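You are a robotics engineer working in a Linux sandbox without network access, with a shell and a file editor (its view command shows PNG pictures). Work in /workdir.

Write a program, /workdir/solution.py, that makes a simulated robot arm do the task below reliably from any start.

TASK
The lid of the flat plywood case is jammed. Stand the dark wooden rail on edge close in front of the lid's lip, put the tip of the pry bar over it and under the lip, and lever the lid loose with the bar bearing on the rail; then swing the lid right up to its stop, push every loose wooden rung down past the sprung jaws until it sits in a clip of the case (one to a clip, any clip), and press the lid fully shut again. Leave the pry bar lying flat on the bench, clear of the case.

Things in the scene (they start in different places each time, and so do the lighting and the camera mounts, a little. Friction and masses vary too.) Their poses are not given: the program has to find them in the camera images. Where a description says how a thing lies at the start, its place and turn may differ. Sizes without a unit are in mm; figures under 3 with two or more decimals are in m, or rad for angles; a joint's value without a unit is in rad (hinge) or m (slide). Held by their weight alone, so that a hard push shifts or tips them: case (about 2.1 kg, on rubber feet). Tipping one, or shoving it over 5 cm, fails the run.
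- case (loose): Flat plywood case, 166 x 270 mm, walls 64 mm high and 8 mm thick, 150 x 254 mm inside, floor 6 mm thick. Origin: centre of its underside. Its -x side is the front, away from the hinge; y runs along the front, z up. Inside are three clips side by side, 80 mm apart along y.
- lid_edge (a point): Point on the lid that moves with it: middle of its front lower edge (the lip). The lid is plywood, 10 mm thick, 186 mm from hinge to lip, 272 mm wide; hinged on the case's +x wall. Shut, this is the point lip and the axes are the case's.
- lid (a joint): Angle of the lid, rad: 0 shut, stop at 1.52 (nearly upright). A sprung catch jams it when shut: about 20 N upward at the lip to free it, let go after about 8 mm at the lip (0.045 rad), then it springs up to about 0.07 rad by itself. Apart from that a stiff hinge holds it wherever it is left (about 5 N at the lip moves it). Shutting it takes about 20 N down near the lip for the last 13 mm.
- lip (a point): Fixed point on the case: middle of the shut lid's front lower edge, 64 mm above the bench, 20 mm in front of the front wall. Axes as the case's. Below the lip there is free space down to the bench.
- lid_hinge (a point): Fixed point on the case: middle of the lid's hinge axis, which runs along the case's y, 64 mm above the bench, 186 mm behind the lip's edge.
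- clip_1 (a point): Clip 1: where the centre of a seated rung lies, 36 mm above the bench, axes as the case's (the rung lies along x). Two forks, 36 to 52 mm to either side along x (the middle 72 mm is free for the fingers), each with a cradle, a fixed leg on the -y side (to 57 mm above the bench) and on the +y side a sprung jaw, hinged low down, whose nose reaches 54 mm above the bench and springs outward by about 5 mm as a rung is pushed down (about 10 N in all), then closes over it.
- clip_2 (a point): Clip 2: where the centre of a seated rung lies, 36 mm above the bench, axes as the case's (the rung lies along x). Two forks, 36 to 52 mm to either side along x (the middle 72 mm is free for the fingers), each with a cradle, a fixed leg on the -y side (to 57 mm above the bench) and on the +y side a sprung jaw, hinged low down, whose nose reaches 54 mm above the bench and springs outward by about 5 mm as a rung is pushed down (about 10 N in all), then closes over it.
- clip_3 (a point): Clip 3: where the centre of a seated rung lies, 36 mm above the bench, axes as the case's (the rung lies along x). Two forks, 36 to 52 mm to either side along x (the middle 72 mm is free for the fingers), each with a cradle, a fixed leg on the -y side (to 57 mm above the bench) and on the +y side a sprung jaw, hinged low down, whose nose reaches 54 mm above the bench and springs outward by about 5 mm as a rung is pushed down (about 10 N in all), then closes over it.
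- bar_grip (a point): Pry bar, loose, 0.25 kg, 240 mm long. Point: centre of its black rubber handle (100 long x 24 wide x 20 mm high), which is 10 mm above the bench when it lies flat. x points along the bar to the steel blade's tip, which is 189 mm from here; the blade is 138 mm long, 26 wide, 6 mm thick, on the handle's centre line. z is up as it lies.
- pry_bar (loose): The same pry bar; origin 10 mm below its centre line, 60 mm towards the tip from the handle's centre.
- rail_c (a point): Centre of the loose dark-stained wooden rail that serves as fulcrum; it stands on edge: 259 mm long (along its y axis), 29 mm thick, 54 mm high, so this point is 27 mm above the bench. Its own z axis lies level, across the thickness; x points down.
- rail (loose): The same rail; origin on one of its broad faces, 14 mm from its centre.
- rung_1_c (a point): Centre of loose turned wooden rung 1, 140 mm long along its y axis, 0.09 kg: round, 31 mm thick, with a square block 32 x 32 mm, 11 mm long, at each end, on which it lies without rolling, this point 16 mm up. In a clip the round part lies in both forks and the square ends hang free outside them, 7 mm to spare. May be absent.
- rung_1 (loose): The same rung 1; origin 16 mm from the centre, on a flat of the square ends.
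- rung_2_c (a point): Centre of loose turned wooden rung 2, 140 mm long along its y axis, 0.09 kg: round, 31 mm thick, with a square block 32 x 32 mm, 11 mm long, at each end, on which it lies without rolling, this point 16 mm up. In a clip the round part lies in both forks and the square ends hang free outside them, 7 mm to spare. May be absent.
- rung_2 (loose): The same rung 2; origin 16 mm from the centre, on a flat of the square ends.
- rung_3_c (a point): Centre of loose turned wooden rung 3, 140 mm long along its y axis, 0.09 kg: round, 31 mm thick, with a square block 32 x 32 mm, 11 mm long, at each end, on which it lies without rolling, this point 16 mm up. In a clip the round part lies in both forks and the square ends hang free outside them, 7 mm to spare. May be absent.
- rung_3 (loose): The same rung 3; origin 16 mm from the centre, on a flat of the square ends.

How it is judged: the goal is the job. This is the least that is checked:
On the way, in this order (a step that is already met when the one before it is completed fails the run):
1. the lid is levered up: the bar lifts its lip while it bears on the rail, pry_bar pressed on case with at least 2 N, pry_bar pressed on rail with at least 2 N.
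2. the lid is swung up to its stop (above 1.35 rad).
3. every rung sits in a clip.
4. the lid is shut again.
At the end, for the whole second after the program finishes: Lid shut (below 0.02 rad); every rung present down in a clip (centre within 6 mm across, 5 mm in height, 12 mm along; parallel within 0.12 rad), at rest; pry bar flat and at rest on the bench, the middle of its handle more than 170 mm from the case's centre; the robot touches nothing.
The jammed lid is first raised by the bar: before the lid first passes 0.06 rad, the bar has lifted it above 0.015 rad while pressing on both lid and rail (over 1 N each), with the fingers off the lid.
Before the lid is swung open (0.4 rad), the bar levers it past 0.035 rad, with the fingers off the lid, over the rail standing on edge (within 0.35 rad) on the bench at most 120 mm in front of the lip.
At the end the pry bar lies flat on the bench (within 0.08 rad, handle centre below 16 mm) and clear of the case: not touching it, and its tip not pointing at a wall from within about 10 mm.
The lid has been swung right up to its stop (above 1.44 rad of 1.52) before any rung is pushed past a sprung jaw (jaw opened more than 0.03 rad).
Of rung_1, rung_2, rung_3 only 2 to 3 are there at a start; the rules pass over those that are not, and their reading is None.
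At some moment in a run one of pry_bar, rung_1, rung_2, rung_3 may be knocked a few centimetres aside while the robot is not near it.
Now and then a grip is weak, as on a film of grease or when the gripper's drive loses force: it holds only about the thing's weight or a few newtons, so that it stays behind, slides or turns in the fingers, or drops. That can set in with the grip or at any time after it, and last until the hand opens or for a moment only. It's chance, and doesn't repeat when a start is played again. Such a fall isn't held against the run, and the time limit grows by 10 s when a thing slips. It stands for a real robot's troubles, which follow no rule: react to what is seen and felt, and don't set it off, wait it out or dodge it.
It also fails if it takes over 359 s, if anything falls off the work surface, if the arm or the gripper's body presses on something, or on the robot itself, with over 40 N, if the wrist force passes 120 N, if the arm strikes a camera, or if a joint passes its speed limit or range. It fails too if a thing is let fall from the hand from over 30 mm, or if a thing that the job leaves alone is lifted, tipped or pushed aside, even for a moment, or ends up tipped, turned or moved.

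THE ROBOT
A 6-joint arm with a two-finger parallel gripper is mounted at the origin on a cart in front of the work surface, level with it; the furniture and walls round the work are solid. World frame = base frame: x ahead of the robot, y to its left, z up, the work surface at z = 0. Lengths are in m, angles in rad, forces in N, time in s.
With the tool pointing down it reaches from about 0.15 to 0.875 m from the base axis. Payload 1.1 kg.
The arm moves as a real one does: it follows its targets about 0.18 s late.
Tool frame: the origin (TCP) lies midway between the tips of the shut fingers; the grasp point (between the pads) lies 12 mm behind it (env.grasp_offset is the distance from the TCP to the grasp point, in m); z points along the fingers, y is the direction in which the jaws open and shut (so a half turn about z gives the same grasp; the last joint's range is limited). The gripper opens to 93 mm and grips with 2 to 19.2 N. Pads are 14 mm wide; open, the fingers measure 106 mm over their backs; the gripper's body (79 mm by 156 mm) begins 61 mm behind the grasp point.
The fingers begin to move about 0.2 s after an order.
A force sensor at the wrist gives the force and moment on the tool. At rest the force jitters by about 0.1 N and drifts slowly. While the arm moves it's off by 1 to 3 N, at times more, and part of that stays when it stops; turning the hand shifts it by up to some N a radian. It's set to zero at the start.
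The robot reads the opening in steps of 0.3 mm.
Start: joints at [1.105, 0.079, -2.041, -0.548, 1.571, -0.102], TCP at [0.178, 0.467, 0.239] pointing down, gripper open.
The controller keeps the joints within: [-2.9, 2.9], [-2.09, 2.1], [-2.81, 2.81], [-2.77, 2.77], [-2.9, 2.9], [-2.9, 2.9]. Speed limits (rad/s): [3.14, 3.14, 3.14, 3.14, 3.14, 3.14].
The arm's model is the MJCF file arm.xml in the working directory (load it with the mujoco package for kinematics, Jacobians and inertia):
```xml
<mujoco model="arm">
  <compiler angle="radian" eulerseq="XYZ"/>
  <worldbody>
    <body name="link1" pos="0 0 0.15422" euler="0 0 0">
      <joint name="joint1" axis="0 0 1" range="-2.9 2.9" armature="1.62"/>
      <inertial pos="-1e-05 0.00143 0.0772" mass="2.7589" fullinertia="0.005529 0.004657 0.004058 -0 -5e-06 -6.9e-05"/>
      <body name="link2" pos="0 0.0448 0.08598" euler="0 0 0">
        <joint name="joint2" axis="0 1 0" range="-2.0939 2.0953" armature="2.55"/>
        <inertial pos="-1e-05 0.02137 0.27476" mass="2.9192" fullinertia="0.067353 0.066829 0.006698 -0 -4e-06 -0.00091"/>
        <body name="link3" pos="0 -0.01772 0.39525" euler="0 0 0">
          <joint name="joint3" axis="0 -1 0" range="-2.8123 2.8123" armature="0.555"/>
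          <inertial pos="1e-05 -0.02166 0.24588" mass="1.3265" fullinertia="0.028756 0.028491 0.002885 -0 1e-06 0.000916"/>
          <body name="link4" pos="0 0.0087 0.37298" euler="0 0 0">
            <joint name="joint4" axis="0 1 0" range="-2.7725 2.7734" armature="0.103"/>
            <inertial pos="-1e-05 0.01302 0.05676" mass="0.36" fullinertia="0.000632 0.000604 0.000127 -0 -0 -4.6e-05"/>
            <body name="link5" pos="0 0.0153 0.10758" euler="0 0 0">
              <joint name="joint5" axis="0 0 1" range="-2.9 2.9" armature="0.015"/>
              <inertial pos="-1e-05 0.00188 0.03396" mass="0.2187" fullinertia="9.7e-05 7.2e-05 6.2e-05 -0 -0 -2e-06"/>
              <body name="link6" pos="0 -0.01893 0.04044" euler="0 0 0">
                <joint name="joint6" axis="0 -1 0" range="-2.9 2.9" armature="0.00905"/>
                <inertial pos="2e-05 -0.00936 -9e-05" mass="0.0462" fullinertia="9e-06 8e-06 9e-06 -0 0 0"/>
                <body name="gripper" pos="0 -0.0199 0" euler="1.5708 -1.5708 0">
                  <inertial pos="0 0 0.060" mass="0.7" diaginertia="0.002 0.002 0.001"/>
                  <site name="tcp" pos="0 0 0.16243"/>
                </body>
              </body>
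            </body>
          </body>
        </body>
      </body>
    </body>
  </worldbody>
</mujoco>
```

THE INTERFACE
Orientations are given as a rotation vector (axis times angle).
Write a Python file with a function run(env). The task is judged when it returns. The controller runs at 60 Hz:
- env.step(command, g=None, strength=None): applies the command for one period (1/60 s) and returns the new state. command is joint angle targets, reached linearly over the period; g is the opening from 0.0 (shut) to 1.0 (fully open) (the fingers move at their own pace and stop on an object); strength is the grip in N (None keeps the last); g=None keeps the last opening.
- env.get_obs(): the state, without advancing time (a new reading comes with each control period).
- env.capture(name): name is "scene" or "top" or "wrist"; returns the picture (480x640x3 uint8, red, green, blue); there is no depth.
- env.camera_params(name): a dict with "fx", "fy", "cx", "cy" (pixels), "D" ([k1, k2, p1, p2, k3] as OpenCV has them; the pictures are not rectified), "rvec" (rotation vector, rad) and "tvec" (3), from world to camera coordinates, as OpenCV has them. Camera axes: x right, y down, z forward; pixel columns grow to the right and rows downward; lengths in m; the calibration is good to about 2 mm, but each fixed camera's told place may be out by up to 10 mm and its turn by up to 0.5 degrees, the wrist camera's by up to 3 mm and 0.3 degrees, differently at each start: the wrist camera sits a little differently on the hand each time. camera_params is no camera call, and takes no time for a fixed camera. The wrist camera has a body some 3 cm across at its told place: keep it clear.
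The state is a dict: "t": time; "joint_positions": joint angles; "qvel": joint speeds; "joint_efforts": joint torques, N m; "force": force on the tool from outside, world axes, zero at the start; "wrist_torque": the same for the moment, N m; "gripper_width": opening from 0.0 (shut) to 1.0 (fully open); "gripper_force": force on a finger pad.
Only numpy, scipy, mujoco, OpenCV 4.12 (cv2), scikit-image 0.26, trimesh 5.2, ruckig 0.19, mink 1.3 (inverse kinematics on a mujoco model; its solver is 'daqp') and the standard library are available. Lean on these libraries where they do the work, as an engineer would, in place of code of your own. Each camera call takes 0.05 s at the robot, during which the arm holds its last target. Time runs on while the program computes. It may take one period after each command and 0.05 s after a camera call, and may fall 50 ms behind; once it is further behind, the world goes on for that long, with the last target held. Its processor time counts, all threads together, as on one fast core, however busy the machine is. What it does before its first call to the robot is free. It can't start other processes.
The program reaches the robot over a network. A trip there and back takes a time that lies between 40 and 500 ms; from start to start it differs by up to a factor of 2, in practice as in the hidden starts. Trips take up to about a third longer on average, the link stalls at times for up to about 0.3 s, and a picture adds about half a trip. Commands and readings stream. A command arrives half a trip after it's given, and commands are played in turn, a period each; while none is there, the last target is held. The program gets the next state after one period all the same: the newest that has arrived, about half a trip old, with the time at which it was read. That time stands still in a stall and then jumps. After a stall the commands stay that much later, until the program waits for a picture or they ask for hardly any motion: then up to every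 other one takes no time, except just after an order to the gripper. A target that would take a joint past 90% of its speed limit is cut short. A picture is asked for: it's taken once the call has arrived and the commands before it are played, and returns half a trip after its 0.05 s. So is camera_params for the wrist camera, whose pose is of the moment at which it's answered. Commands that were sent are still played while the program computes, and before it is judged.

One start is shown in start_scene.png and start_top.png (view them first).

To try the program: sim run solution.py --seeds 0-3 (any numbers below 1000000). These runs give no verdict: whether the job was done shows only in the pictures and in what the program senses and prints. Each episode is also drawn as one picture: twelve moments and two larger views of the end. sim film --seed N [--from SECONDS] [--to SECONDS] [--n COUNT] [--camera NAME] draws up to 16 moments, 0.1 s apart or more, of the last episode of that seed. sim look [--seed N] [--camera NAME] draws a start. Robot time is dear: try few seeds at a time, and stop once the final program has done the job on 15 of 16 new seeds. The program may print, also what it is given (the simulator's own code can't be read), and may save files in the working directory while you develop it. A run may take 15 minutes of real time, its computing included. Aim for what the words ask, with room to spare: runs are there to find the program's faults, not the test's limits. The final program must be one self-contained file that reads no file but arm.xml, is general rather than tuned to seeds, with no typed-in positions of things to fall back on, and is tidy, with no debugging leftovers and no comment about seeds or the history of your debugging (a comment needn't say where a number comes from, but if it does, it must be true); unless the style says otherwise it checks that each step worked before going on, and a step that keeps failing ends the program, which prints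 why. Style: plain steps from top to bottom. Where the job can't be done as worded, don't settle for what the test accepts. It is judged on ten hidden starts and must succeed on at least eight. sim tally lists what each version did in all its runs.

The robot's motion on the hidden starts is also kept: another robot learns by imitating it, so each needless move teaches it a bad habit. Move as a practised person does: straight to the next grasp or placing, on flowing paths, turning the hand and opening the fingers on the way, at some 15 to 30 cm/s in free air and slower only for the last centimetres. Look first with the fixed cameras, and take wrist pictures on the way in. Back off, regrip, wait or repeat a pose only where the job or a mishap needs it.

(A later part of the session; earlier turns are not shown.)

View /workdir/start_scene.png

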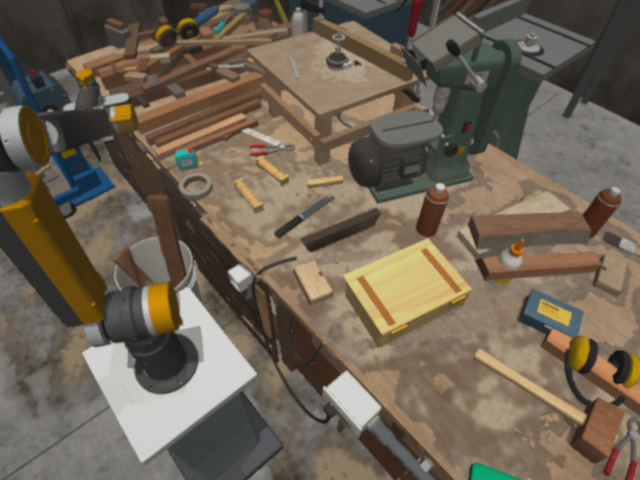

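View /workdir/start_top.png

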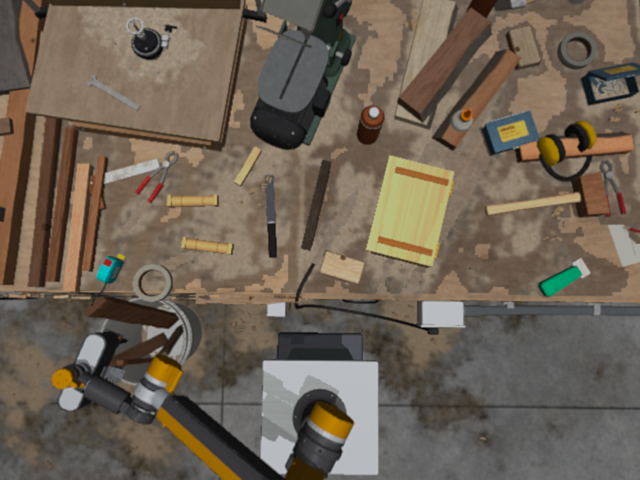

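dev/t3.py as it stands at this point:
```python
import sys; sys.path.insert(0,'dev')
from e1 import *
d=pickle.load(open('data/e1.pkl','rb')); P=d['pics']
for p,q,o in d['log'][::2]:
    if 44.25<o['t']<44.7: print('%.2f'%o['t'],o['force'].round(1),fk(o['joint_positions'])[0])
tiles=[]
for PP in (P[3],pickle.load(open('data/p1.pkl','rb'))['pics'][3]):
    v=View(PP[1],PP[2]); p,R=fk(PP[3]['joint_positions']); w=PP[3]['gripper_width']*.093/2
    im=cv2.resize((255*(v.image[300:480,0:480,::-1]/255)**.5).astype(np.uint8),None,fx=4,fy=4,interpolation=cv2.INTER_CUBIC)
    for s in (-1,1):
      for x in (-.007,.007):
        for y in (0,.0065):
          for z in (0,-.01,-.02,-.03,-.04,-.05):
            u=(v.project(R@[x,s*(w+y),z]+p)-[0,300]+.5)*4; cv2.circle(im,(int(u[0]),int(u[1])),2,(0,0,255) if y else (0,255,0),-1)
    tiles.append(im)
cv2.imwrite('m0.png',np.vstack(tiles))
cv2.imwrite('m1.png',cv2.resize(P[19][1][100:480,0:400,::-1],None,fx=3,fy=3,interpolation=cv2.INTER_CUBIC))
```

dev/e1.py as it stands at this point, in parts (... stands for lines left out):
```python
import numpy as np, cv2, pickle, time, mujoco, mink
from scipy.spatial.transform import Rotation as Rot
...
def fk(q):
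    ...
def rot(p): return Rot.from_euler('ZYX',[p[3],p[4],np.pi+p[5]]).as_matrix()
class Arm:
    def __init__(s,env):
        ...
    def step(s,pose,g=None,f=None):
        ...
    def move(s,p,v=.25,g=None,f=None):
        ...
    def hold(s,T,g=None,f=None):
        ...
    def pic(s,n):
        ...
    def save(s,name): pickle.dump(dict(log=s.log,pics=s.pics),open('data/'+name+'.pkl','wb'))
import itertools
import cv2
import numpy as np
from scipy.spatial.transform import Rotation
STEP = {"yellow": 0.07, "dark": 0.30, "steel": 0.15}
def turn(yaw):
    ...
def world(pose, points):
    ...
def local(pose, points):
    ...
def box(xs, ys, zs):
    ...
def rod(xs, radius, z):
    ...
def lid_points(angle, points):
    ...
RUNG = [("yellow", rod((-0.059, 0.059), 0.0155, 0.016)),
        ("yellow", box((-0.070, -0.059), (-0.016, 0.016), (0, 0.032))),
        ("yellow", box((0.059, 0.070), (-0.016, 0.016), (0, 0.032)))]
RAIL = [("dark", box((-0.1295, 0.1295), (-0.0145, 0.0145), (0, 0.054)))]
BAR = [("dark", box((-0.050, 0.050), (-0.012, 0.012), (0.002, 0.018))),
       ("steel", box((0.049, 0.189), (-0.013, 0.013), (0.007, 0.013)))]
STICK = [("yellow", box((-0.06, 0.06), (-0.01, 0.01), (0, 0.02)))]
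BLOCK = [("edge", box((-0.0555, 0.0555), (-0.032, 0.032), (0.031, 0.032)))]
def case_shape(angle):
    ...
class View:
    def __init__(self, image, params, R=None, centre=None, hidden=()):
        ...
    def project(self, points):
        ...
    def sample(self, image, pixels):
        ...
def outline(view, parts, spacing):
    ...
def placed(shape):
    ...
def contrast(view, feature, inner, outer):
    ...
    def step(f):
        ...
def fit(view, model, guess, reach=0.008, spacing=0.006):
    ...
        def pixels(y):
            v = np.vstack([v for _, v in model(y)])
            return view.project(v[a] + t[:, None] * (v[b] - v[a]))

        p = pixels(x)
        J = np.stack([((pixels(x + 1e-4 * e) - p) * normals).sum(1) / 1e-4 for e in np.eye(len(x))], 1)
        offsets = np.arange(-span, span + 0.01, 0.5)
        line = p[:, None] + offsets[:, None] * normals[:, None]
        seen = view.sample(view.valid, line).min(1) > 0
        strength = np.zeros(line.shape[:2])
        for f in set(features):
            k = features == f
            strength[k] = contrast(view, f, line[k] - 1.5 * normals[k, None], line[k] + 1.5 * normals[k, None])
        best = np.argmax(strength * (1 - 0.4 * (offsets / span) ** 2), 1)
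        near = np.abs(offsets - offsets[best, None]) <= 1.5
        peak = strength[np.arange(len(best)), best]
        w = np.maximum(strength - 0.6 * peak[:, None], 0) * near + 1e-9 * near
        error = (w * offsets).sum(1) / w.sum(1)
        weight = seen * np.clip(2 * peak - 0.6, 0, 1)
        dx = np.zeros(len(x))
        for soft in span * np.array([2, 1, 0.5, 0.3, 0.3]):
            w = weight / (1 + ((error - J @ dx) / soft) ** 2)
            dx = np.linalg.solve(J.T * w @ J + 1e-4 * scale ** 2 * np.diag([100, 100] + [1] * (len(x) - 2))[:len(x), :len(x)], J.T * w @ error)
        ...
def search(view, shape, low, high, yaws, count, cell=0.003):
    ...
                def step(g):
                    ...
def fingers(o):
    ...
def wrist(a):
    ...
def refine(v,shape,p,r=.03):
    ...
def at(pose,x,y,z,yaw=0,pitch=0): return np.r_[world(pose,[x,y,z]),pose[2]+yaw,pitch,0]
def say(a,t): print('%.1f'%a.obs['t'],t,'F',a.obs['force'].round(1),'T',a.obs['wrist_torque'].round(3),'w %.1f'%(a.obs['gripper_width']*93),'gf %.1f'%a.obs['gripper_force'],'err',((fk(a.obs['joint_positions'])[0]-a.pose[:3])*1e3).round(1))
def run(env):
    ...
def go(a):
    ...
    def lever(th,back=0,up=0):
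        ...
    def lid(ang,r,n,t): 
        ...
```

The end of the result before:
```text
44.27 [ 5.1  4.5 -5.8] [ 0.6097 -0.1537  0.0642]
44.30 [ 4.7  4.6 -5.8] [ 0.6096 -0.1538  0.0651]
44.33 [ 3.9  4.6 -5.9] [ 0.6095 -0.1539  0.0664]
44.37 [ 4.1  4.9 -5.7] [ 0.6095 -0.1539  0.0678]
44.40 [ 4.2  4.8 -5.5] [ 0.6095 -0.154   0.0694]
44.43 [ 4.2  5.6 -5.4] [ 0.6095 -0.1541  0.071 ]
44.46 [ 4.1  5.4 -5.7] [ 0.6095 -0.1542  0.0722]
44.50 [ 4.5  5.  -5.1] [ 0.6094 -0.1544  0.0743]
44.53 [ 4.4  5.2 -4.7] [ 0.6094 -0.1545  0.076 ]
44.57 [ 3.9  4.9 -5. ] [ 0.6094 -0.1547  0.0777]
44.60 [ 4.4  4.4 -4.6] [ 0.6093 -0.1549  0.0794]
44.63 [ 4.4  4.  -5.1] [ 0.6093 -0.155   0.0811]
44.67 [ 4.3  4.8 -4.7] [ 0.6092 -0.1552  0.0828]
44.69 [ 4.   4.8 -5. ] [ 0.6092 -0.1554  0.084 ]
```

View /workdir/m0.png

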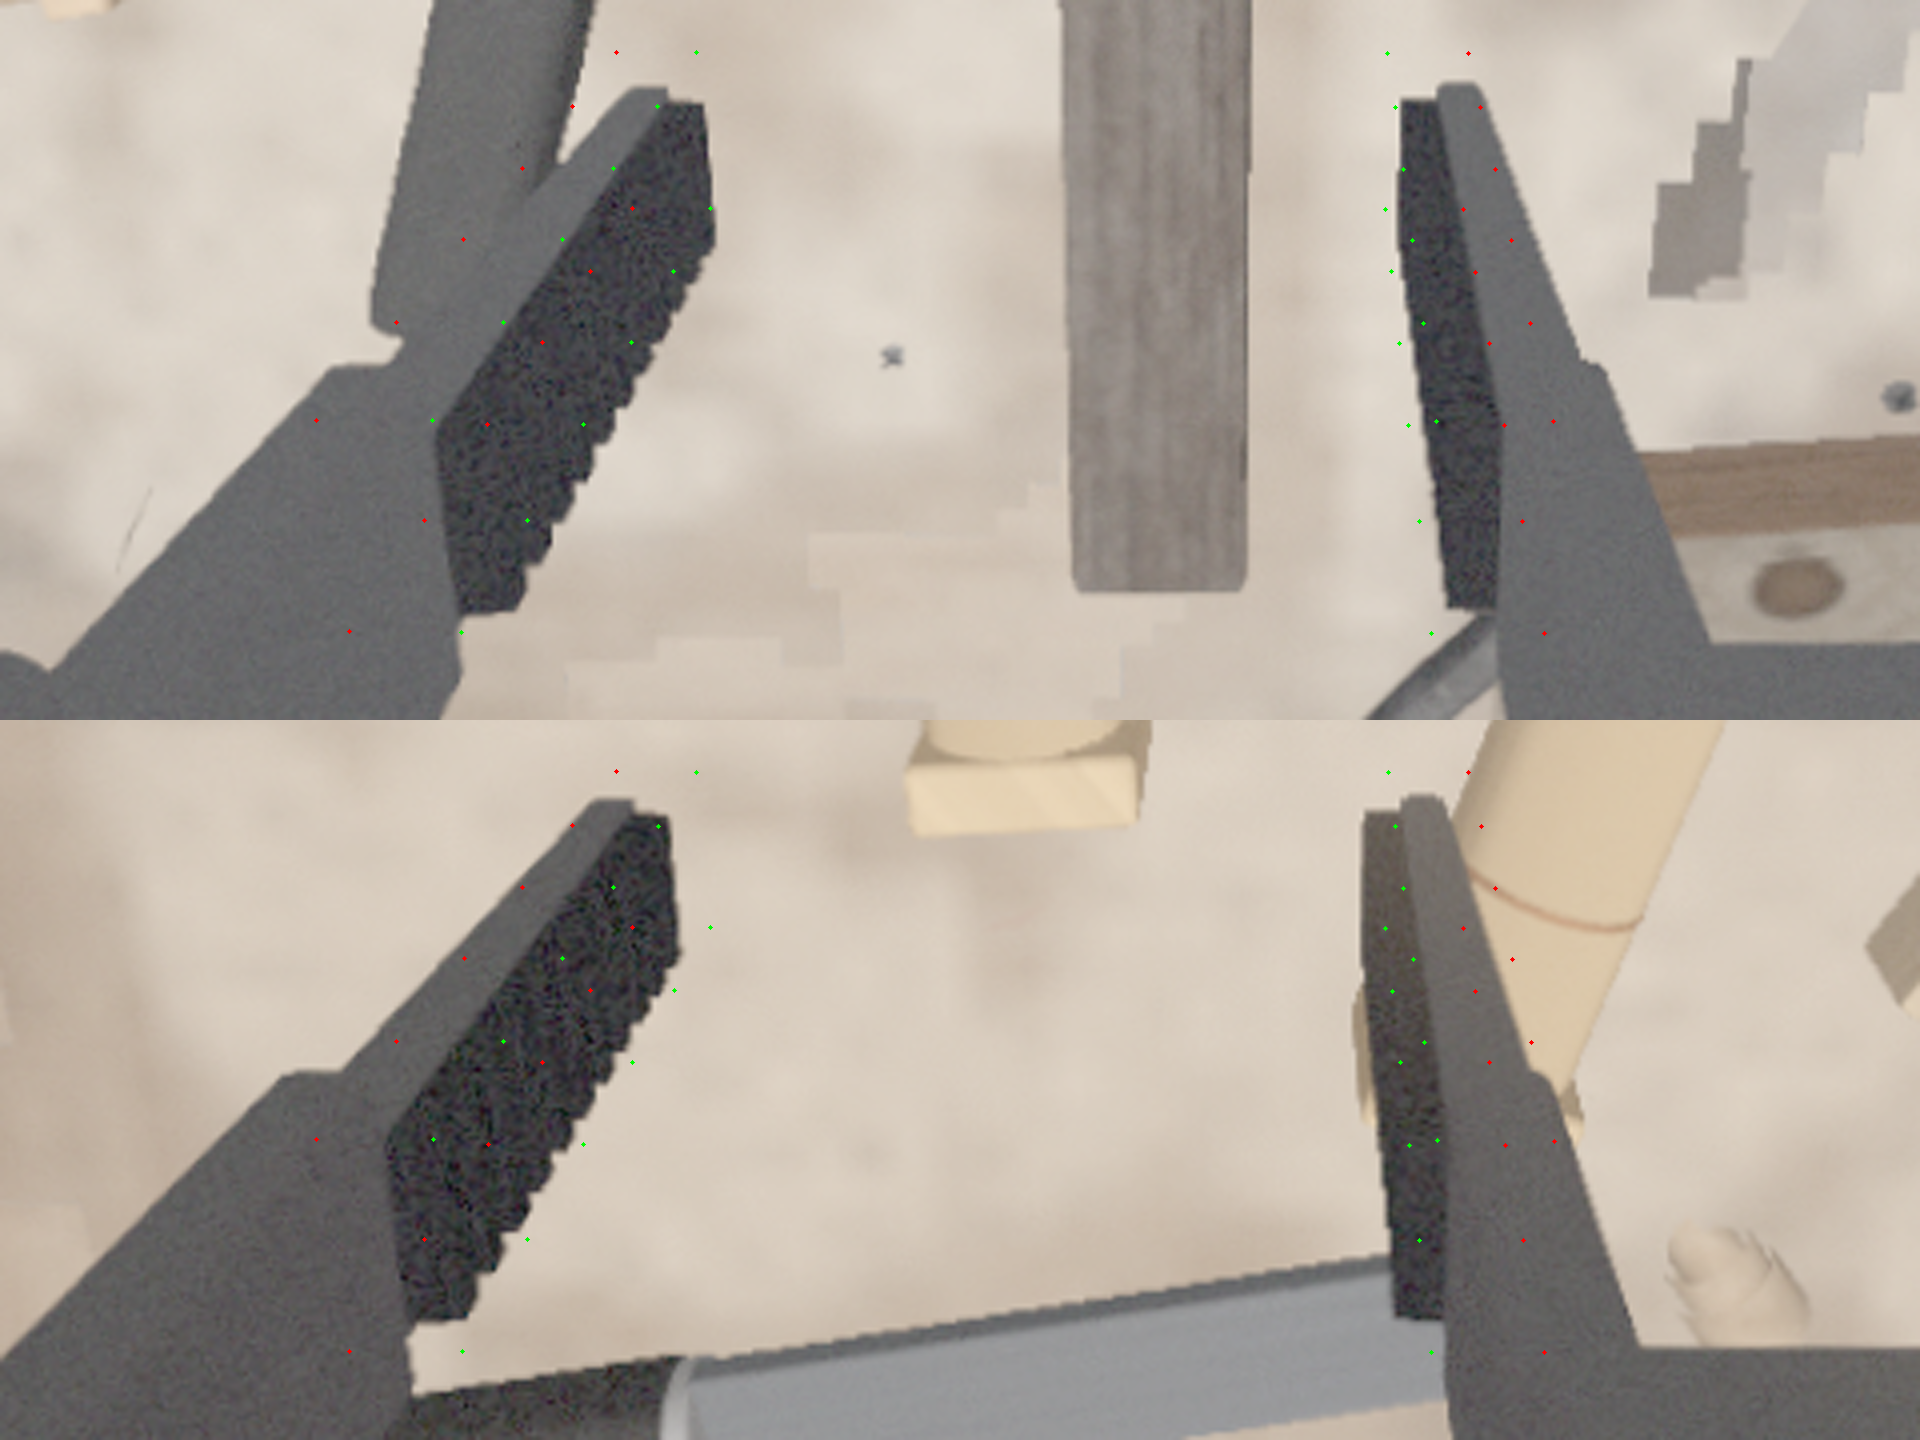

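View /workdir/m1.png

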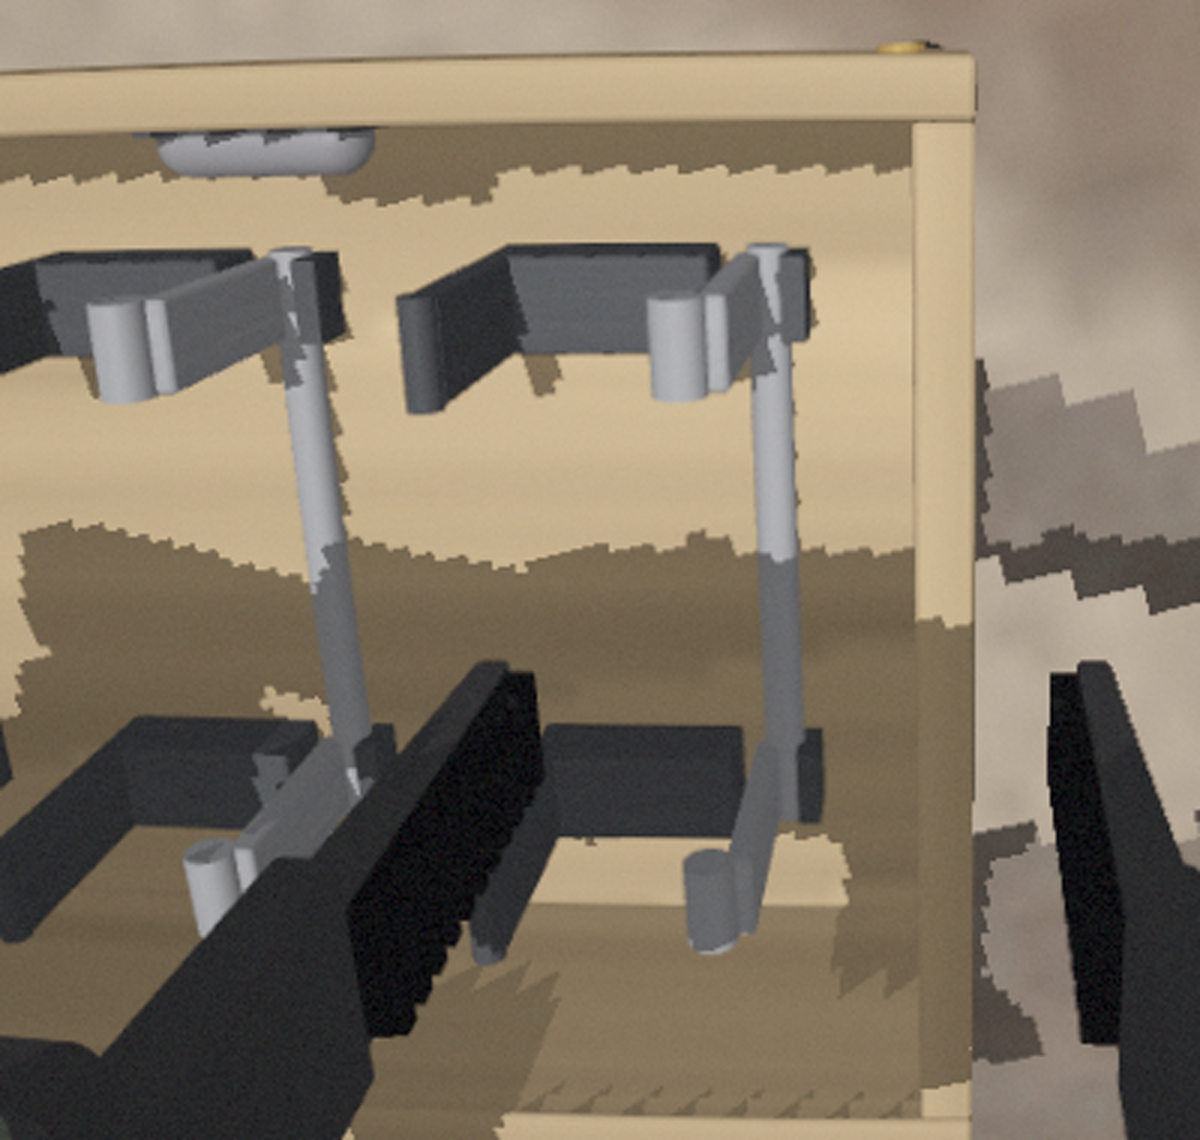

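```bash
cd /workdir; sim film --seed 0 --from 41.5 --to 46 --n 12 --camera wrist; python - <<'E'
import sys; sys.path.insert(0,'dev')
from e1 import *
d=pickle.load(open('data/e1.pkl','rb'))
for p,q,o in d['log'][::4]:
    if 41.8<o['t']<43.3 or 29<o['t']<32: print('%.2f'%o['t'],o['force'].round(1),fk(o['joint_positions'])[0],p[:3])
E
```

```text
picture: /workdir/pics/part_0_0.png
29.06 [-0.3 -1.5 -2.4] [ 0.667  -0.0126  0.0311] [ 0.6668 -0.0134  0.0282]
29.12 [-0.  -1.7 -2.5] [ 0.667  -0.0127  0.0308] [ 0.6668 -0.0136  0.0278]
29.19 [-0.5 -2.1 -2.2] [ 0.667  -0.0128  0.0304] [ 0.6667 -0.0137  0.0275]
29.26 [-0.7 -1.8 -2.1] [ 0.667  -0.0129  0.0301] [ 0.6667 -0.0138  0.0271]
29.32 [-0.7 -1.8 -0.3] [ 0.6671 -0.013   0.0299] [ 0.6667 -0.0138  0.0271]
29.39 [-1.8 -1.3  0.3] [ 0.6673 -0.0131  0.0299] [ 0.6667 -0.0138  0.0271]
29.46 [-2.4 -1.   1.9] [ 0.6675 -0.0131  0.0298] [ 0.6667 -0.0138  0.0271]
29.52 [-3.1 -0.6  3.5] [ 0.6676 -0.0132  0.0298] [ 0.6667 -0.0138  0.0271]
29.59 [-4.2 -0.5  5.7] [ 0.6678 -0.0133  0.0297] [ 0.6667 -0.0138  0.0271]
30.59 [-5.2  0.   8.6] [ 0.6683 -0.0134  0.0297] [ 0.6668 -0.0136  0.0278]
30.66 [-5.  -0.3  8.7] [ 0.6683 -0.0134  0.0297] [ 0.6669 -0.0131  0.0293]
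30.73 [-5.1 -0.3  8.6] [ 0.6683 -0.0134  0.0297] [ 0.667  -0.0126  0.0309]
30.79 [-5.3 -0.3  8.8] [ 0.6683 -0.0134  0.0297] [ 0.6671 -0.0122  0.0324]
30.86 [-5.2 -2.8  8.9] [ 0.6684 -0.0133  0.0297] [ 0.6672 -0.0119  0.0339]
30.93 [-1.6 -3.4  4.1] [ 0.6686 -0.0128  0.0297] [ 0.6673 -0.0115  0.0355]
30.99 [-0.2 -2.9  1.3] [ 0.6681 -0.0123  0.0297] [ 0.6674 -0.0112  0.037 ]
31.05 [ 0.2 -1.5 -2. ] [ 0.6673 -0.0117  0.0297] [ 0.6675 -0.0109  0.0386]
31.12 [-0.5 -1.7 -2.8] [ 0.6661 -0.0112  0.0301] [ 0.6675 -0.0106  0.0401]
31.19 [-0.4 -1.5 -2.7] [ 0.6662 -0.0111  0.0318] [ 0.6676 -0.0104  0.0417]
31.26 [-0.2 -1.1 -3.2] [ 0.6666 -0.011   0.034 ] [ 0.6676 -0.0102  0.0433]
31.32 [-0.2 -1.8 -2.6] [ 0.6669 -0.0109  0.0361] [ 0.6677 -0.01    0.0449]
31.39 [-0.6 -1.6 -2.7] [ 0.6671 -0.0107  0.038 ] [ 0.6677 -0.0098  0.0464]
31.46 [-0.8 -1.4 -2.4] [ 0.6673 -0.0106  0.0398] [ 0.6678 -0.0097  0.048 ]
31.52 [-0.3 -1.6 -2.8] [ 0.6674 -0.0104  0.0415] [ 0.6678 -0.0096  0.0496]
31.59 [-0.5 -1.8 -2.8] [ 0.6675 -0.0102  0.0432] [ 0.6679 -0.0092  0.05  ]
31.66 [-0.1 -1.4 -3. ] [ 0.6676 -0.01    0.0448] [ 0.6686 -0.0063  0.0503]
31.72 [-0.5 -1.2 -3. ] [ 0.6676 -0.0099  0.0463] [0.6702 0.     0.051 ]
31.79 [-0.2 -1.5 -2.9] [ 0.6677 -0.01    0.048 ] [0.6723 0.008  0.0518]
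31.86 [-0.4 -1.9 -2.7] [ 0.6679 -0.0098  0.0492] [0.674  0.0149 0.0525]
31.93 [-0.4 -2.2 -3.2] [ 0.6682 -0.0083  0.0497] [0.675  0.0187 0.0529]
31.99 [-0.5 -2.3 -3.2] [ 0.6686 -0.0049  0.05  ] [0.6752 0.0195 0.053 ]
41.83 [-1.1 -0.6 -1. ] [ 0.6167 -0.1278  0.0876] [ 0.6155 -0.1335  0.075 ]
41.89 [-0.8 -0.2 -0.8] [ 0.6161 -0.1301  0.0824] [ 0.6155 -0.1337  0.0749]
41.96 [-0.4 -0.7 -0.8] [ 0.6156 -0.1317  0.0788] [ 0.6153 -0.1344  0.0743]
42.02 [-0.3 -0.2 -1.1] [ 0.6155 -0.1326  0.0768] [ 0.6149 -0.1359  0.0731]
42.09 [-0.2 -0.2 -1. ] [ 0.6155 -0.1331  0.0759] [ 0.6143 -0.1382  0.0713]
42.16 [-0.1 -0.3 -0.8] [ 0.6157 -0.1334  0.0756] [ 0.6136 -0.141   0.069 ]
42.23 [ 0.2  0.1 -0.5] [ 0.6157 -0.1339  0.0751] [ 0.6128 -0.1442  0.0665]
42.29 [ 0.  -0.3 -0.4] [ 0.6154 -0.135   0.0743] [ 0.612  -0.1473  0.064 ]
42.36 [ 0.1 -0.4 -0.7] [ 0.615  -0.1367  0.0729] [ 0.6113 -0.1501  0.0617]
42.42 [-0.2 -0.2 -0.5] [ 0.6144 -0.139   0.0709] [ 0.6107 -0.1524  0.0599]
42.49 [-0.6 -0.6 -0.5] [ 0.6136 -0.1418  0.0686] [ 0.6103 -0.1539  0.0587]
42.55 [-0.6 -0.3 -0.4] [ 0.6128 -0.1444  0.0664] [ 0.6101 -0.1546  0.0581]
42.62 [-0.   0.9  0.3] [ 0.612  -0.1473  0.064 ] [ 0.6101 -0.1548  0.058 ]
42.69 [-4.  13.1  9.4] [ 0.6127 -0.1483  0.0631] [ 0.6101 -0.1548  0.058 ]
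42.76 [-2.8 13.2  9.3] [ 0.6131 -0.1487  0.0625] [ 0.6101 -0.1548  0.058 ]
42.83 [-2.  13.6 10.7] [ 0.6136 -0.1496  0.0623] [ 0.6101 -0.1548  0.058 ]
42.89 [-2.3 13.9 11.4] [ 0.6138 -0.1502  0.0623] [ 0.6101 -0.1548  0.058 ]
42.96 [-2.5 13.9 11.5] [ 0.6139 -0.1505  0.0623] [ 0.6101 -0.1548  0.058 ]
```

View /workdir/pics/part_0_0.png

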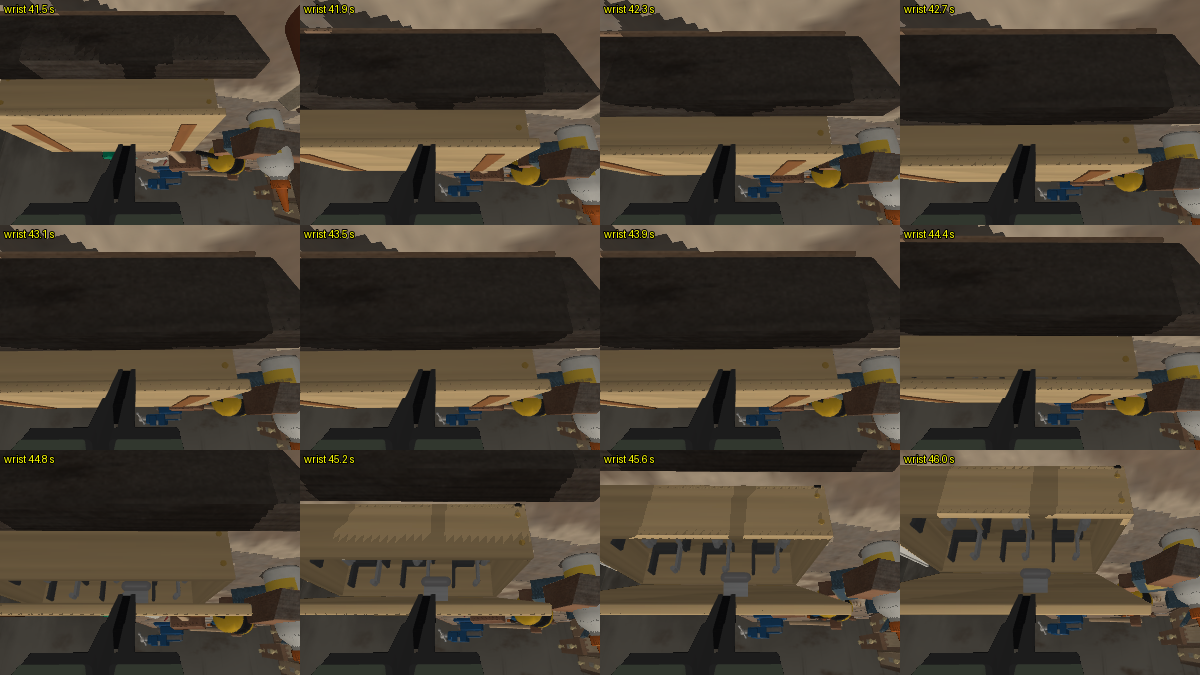

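```bash
cd /workdir; for s in $(seq 0 47); do f=$(sim look --seed $s --camera wrist | sed 's/picture: //'); mv $f looks/wrist_$s.png; done; cat > dev/t4.py <<'E'
import sys; sys.path.insert(0,'dev')
from e1 import *
PP=pickle.load(open('data/p1.pkl','rb'))['pics'][2]; p,R=fk(PP[3]['joint_positions']); w=PP[3]['gripper_width']*.093/2
ims=[cv2.imread(f'looks/wrist_{s}.png')[...,::-1].copy() for s in range(48)]
tiles=[]
for im0 in (ims[0],ims[1],np.median(ims,0).astype(np.uint8)):
    v=View(im0,PP[2])
    im=cv2.resize((255*(v.image[300:480,0:640,::-1]/255)**.5).astype(np.uint8),None,fx=3,fy=3,interpolation=cv2.INTER_CUBIC)
    for s in (-1,1):
      for x in (-.007,.007):
        for y in (0,.0065):
          for z in (0,-.01,-.02,-.03,-.04,-.05):
            u=(v.project(R@[x,s*(w+y),z]+p)-[0,300]+.5)*3; cv2.circle(im,(int(u[0]),int(u[1])),2,(0,0,255) if y else (0,255,0),-1)
    tiles.append(im)
cv2.imwrite('m0.png',np.vstack(tiles))
E
python dev/t4.py
```

View /workdir/m0.png

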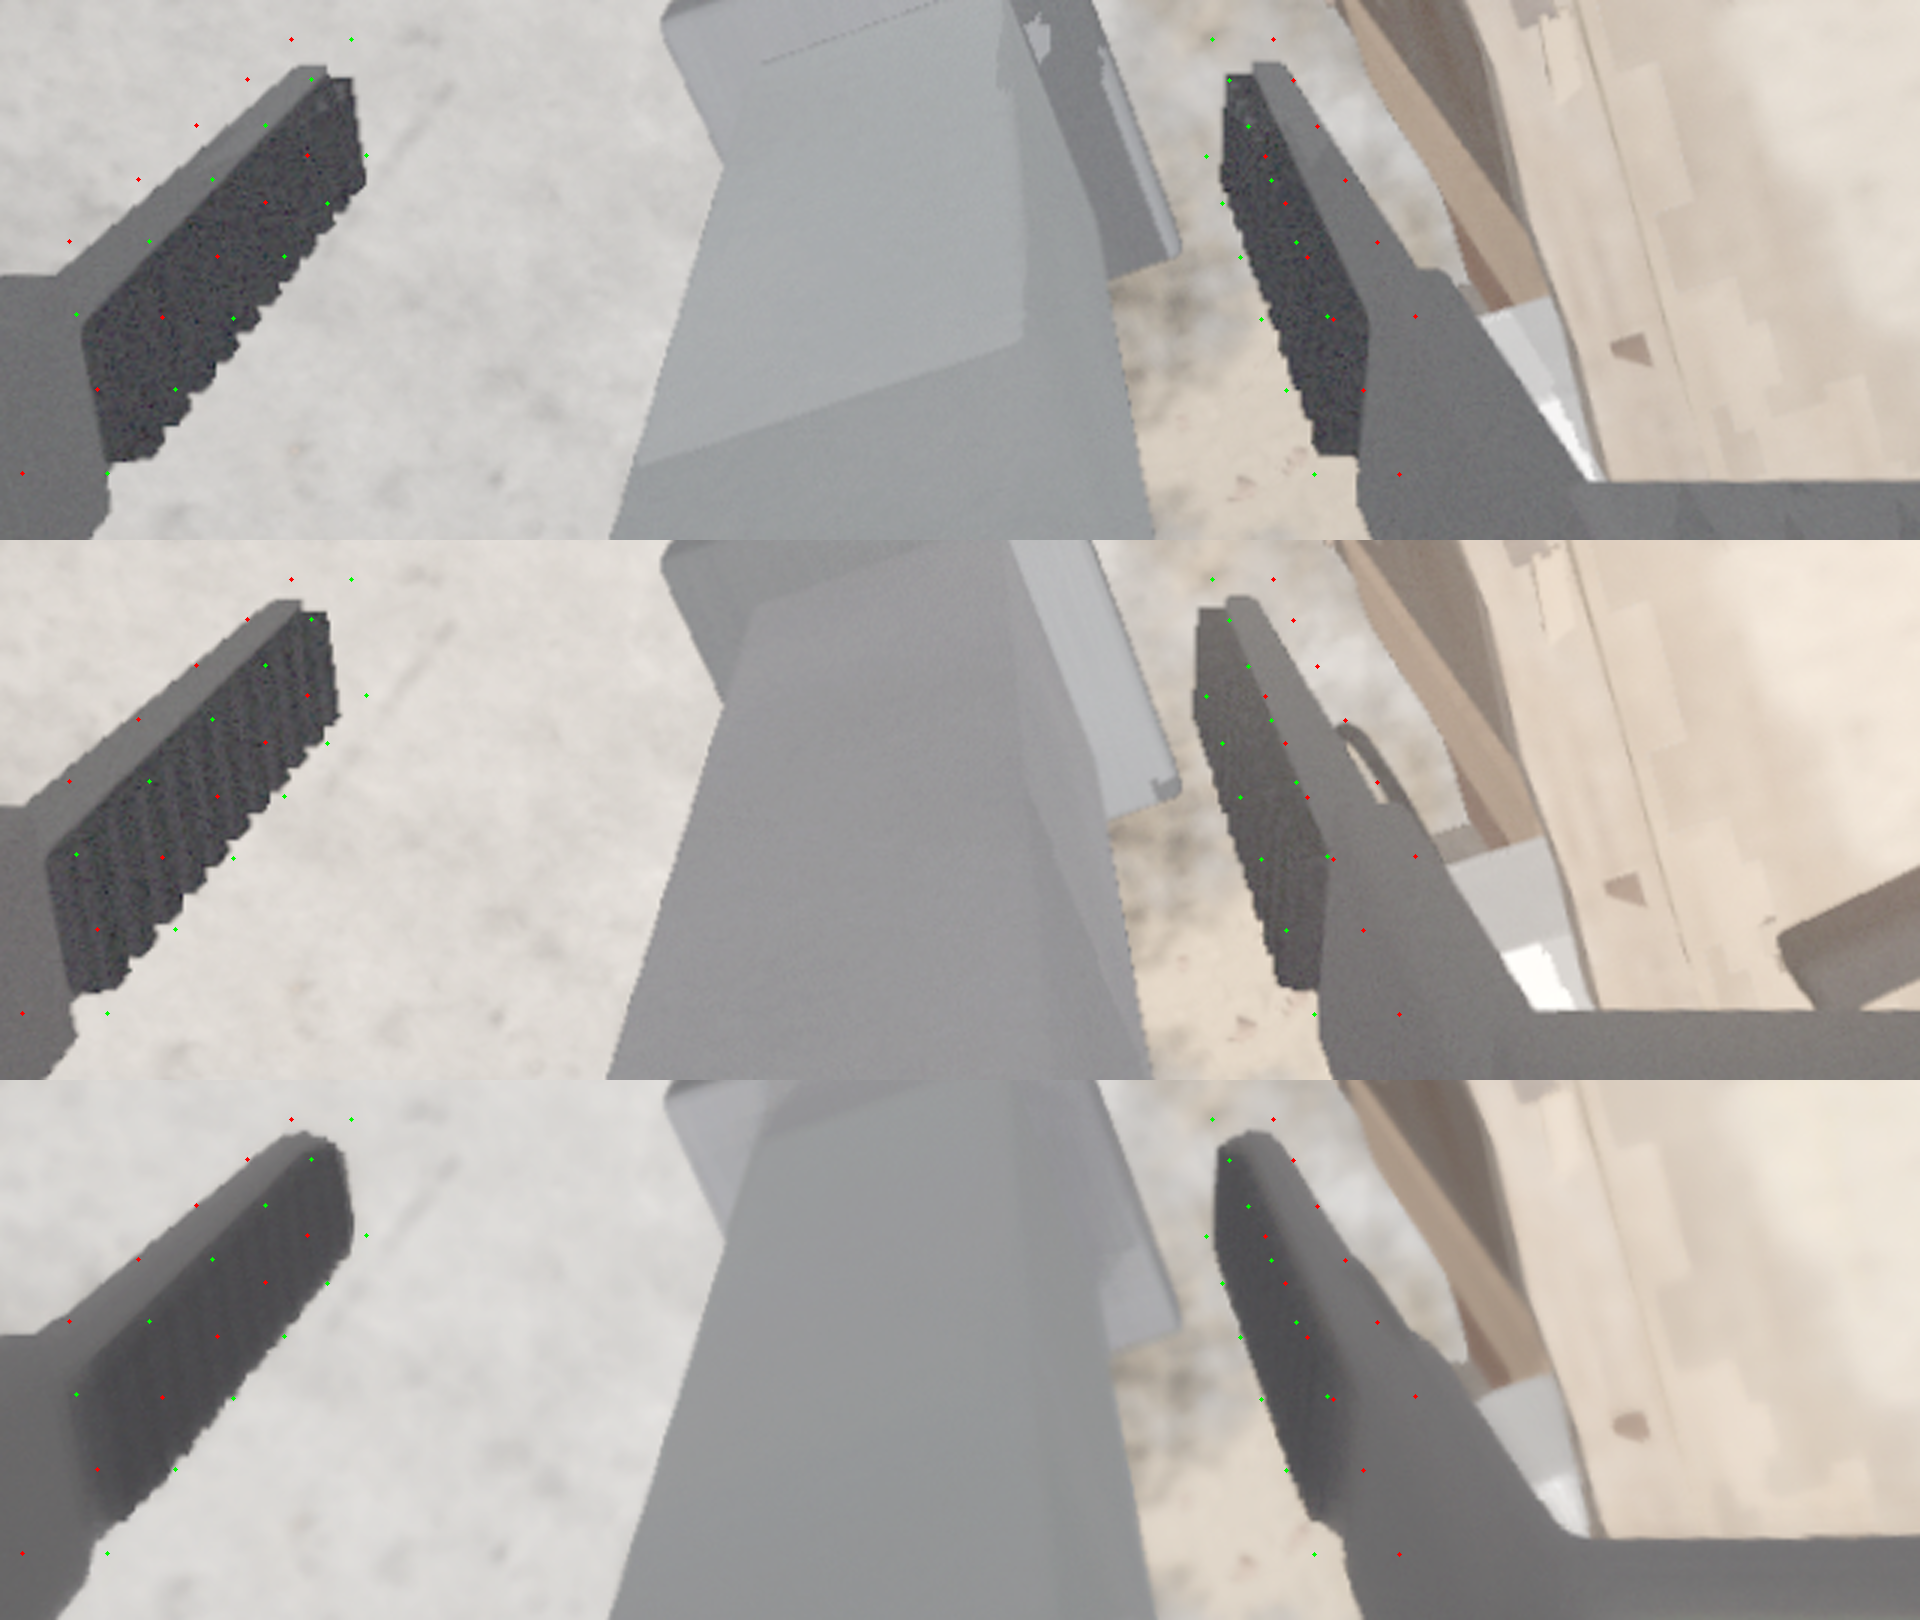

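```bash
cd /workdir; cat > dev/t5.py <<'E'
import sys; sys.path.insert(0,'dev')
from e1 import *
PP=pickle.load(open('data/p1.pkl','rb'))['pics'][2]; p,R=fk(PP[3]['joint_positions']); w=PP[3]['gripper_width']*.093/2
V=[View(cv2.imread(f'looks/wrist_{s}.png')[...,::-1].copy(),PP[2]) for s in range(48)]
def hand(g):
    z0,hx,t0,t1,e=g; out=[]
    for s in (-1,1):
        out.append(box((-hx,hx),(s*(w+e),s*(w+.003)),(z0,-.043)))
        out.append(np.vstack([box((-.004,.007),(s*(w+.003),s*(w+t0)),(-.003,)),box((-.004,.007),(s*(w+.003),s*(w+t1)),(-.036,))]))
    return out
g=np.array([-.004,.007,.0065,.009,0])
def off(v,g,x0=(0,0,0),r=.004): return fit(v,lambda x:[('dark',(q+x)@R.T+p) for q in hand(g)],x0,r,.002)
for it in range(4):
    res=[off(v,g) for v in V]; X=np.array([r[0] for r in res]); print(g*1e3,X.mean(0)*1e3,X.std(0)*1e3,np.mean([r[1] for r in res]),np.min([r[1] for r in res]))
    X0=X-X.mean(0)
    g=np.median([fit(v,lambda y:[('dark',(q+x)@R.T+p) for q in hand(np.r_[y[0],g[1],y[1],y[2],g[4]])],g[[0,2,3]],.001,.002)[0] for v,x in zip(V,X0)],0); g=np.r_[g[0],.007,g[1],g[2],0]
print((X*1e3).round(1).T, np.sort(np.linalg.norm(X,axis=1))*1e3)
tiles=[]
for v in V[:3]:
    off(v,g); im=cv2.resize((255*(v.image[300:480,0:640,::-1]/255)**.5).astype(np.uint8),None,fx=3,fy=3,interpolation=cv2.INTER_CUBIC)
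    for q,k in zip(*v.dbg[-1][:2]): cv2.circle(im,(int((q[0]+.5)*3),int((q[1]-299.5)*3)),2,(255,255,0) if k>.5 else (0,0,255),-1)
    tiles.append(im)
cv2.imwrite('m0.png',np.vstack(tiles))
E
sed -i 's/np.diag(\[100, 100\] + \[1\] \* (len(x) - 2))\[:len(x), :len(x)\]/np.eye(len(x))/' dev/e1.py; python dev/t5.py
```

View /workdir/m0.png

```text
[-4.   7.   6.5  9.   0. ] [-0.625   0.0579 -0.7362] [1.2762 1.0929 2.1007] 0.896124766509866 0.8342378402948379
[-2.4796  7.      5.7728  7.6933  0.    ] [ 0.0927  0.0835 -1.742 ] [1.3553 1.1006 1.8764] 0.9041441179292997 0.8073702297164398
[-3.1859  7.      5.8525  7.5595  0.    ] [ 0.0752  0.0838 -1.1767] [1.3569 1.1052 2.0869] 0.8873444757690633 0.8069664371948616
[-3.0009  7.      5.7906  7.5895  0.    ] [ 0.0863  0.0875 -1.2582] [1.3553 1.1036 2.0952] 0.8899245984023293 0.808145564327053
[[-1.3 -1.  -1.9  0.6  0.8  2.4  0.1  0.2 -0.5  0.3 -1.4 -2.   1.2  0.3 -0.9  0.7 -1.3  2.  -1.2 -0.4  0.3  1.1 -0.8 -0.3  2.5 -1.1 -1.9  0.5  1.7 -1.4 -1.3
   2.   0.6  3.  -1.6 -1.6  0.6 -0.6 -1.1  1.2 -0.2  1.9 -0.1  2.5 -0.1 -1.1  2.   1.4]
 [ 1.3 -1.7  0.6  0.4  0.4  1.   1.3 -0.5 -0.8  1.5 -1.5  1.1  0.   1.7  1.  -2.5 -0.3 -0.3  0.6 -1.3  0.4  0.4  0.7  0.5 -2.  -1.5 -0.4  2.  -1.1  0.6  0.4
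   2.3 -0.2  0.3 -0.9  1.   1.4 -0.5  0.8  1.6 -1.6  0.2 -0.9  0.1 -1.7  0.   0.2 -0.2]
 [-4.4  0.4  1.4 -4.6 -1.3  0.6 -0.8 -4.2  0.6 -4.2 -2.1  0.2 -0.8 -4.6 -4.  -1.4 -0.7 -0.7 -5.3  0.6  0.3  0.8 -2.5 -1.   2.3 -0.3  0.5 -2.2 -2.1 -5.  -2.4
  -3.4 -0.1  2.2  0.3  1.1 -2.   2.9  0.8  1.8 -1.3 -2.  -3.7 -3.7 -1.4 -2.5 -0.8 -1.2]] [0.6068 0.6357 1.085  1.1724 1.373  1.4634 1.4994 1.4997 1.5222 1.5913 1.6195 1.8548 1.8868 1.9067 2.0274 2.035  2.1254 2.1456 2.1631 2.1716 2.2249 2.3183
 2.445  2.5478 2.6384 2.676  2.6819 2.7195 2.7429 2.7785 2.8851 2.8957 2.9728 3.013  3.0293 3.6796 3.7871 3.8997 4.242  4.2429 4.4771 4.4904 4.5132 4.6946
 4.7961 4.9706 5.1977 5.51  ]
```

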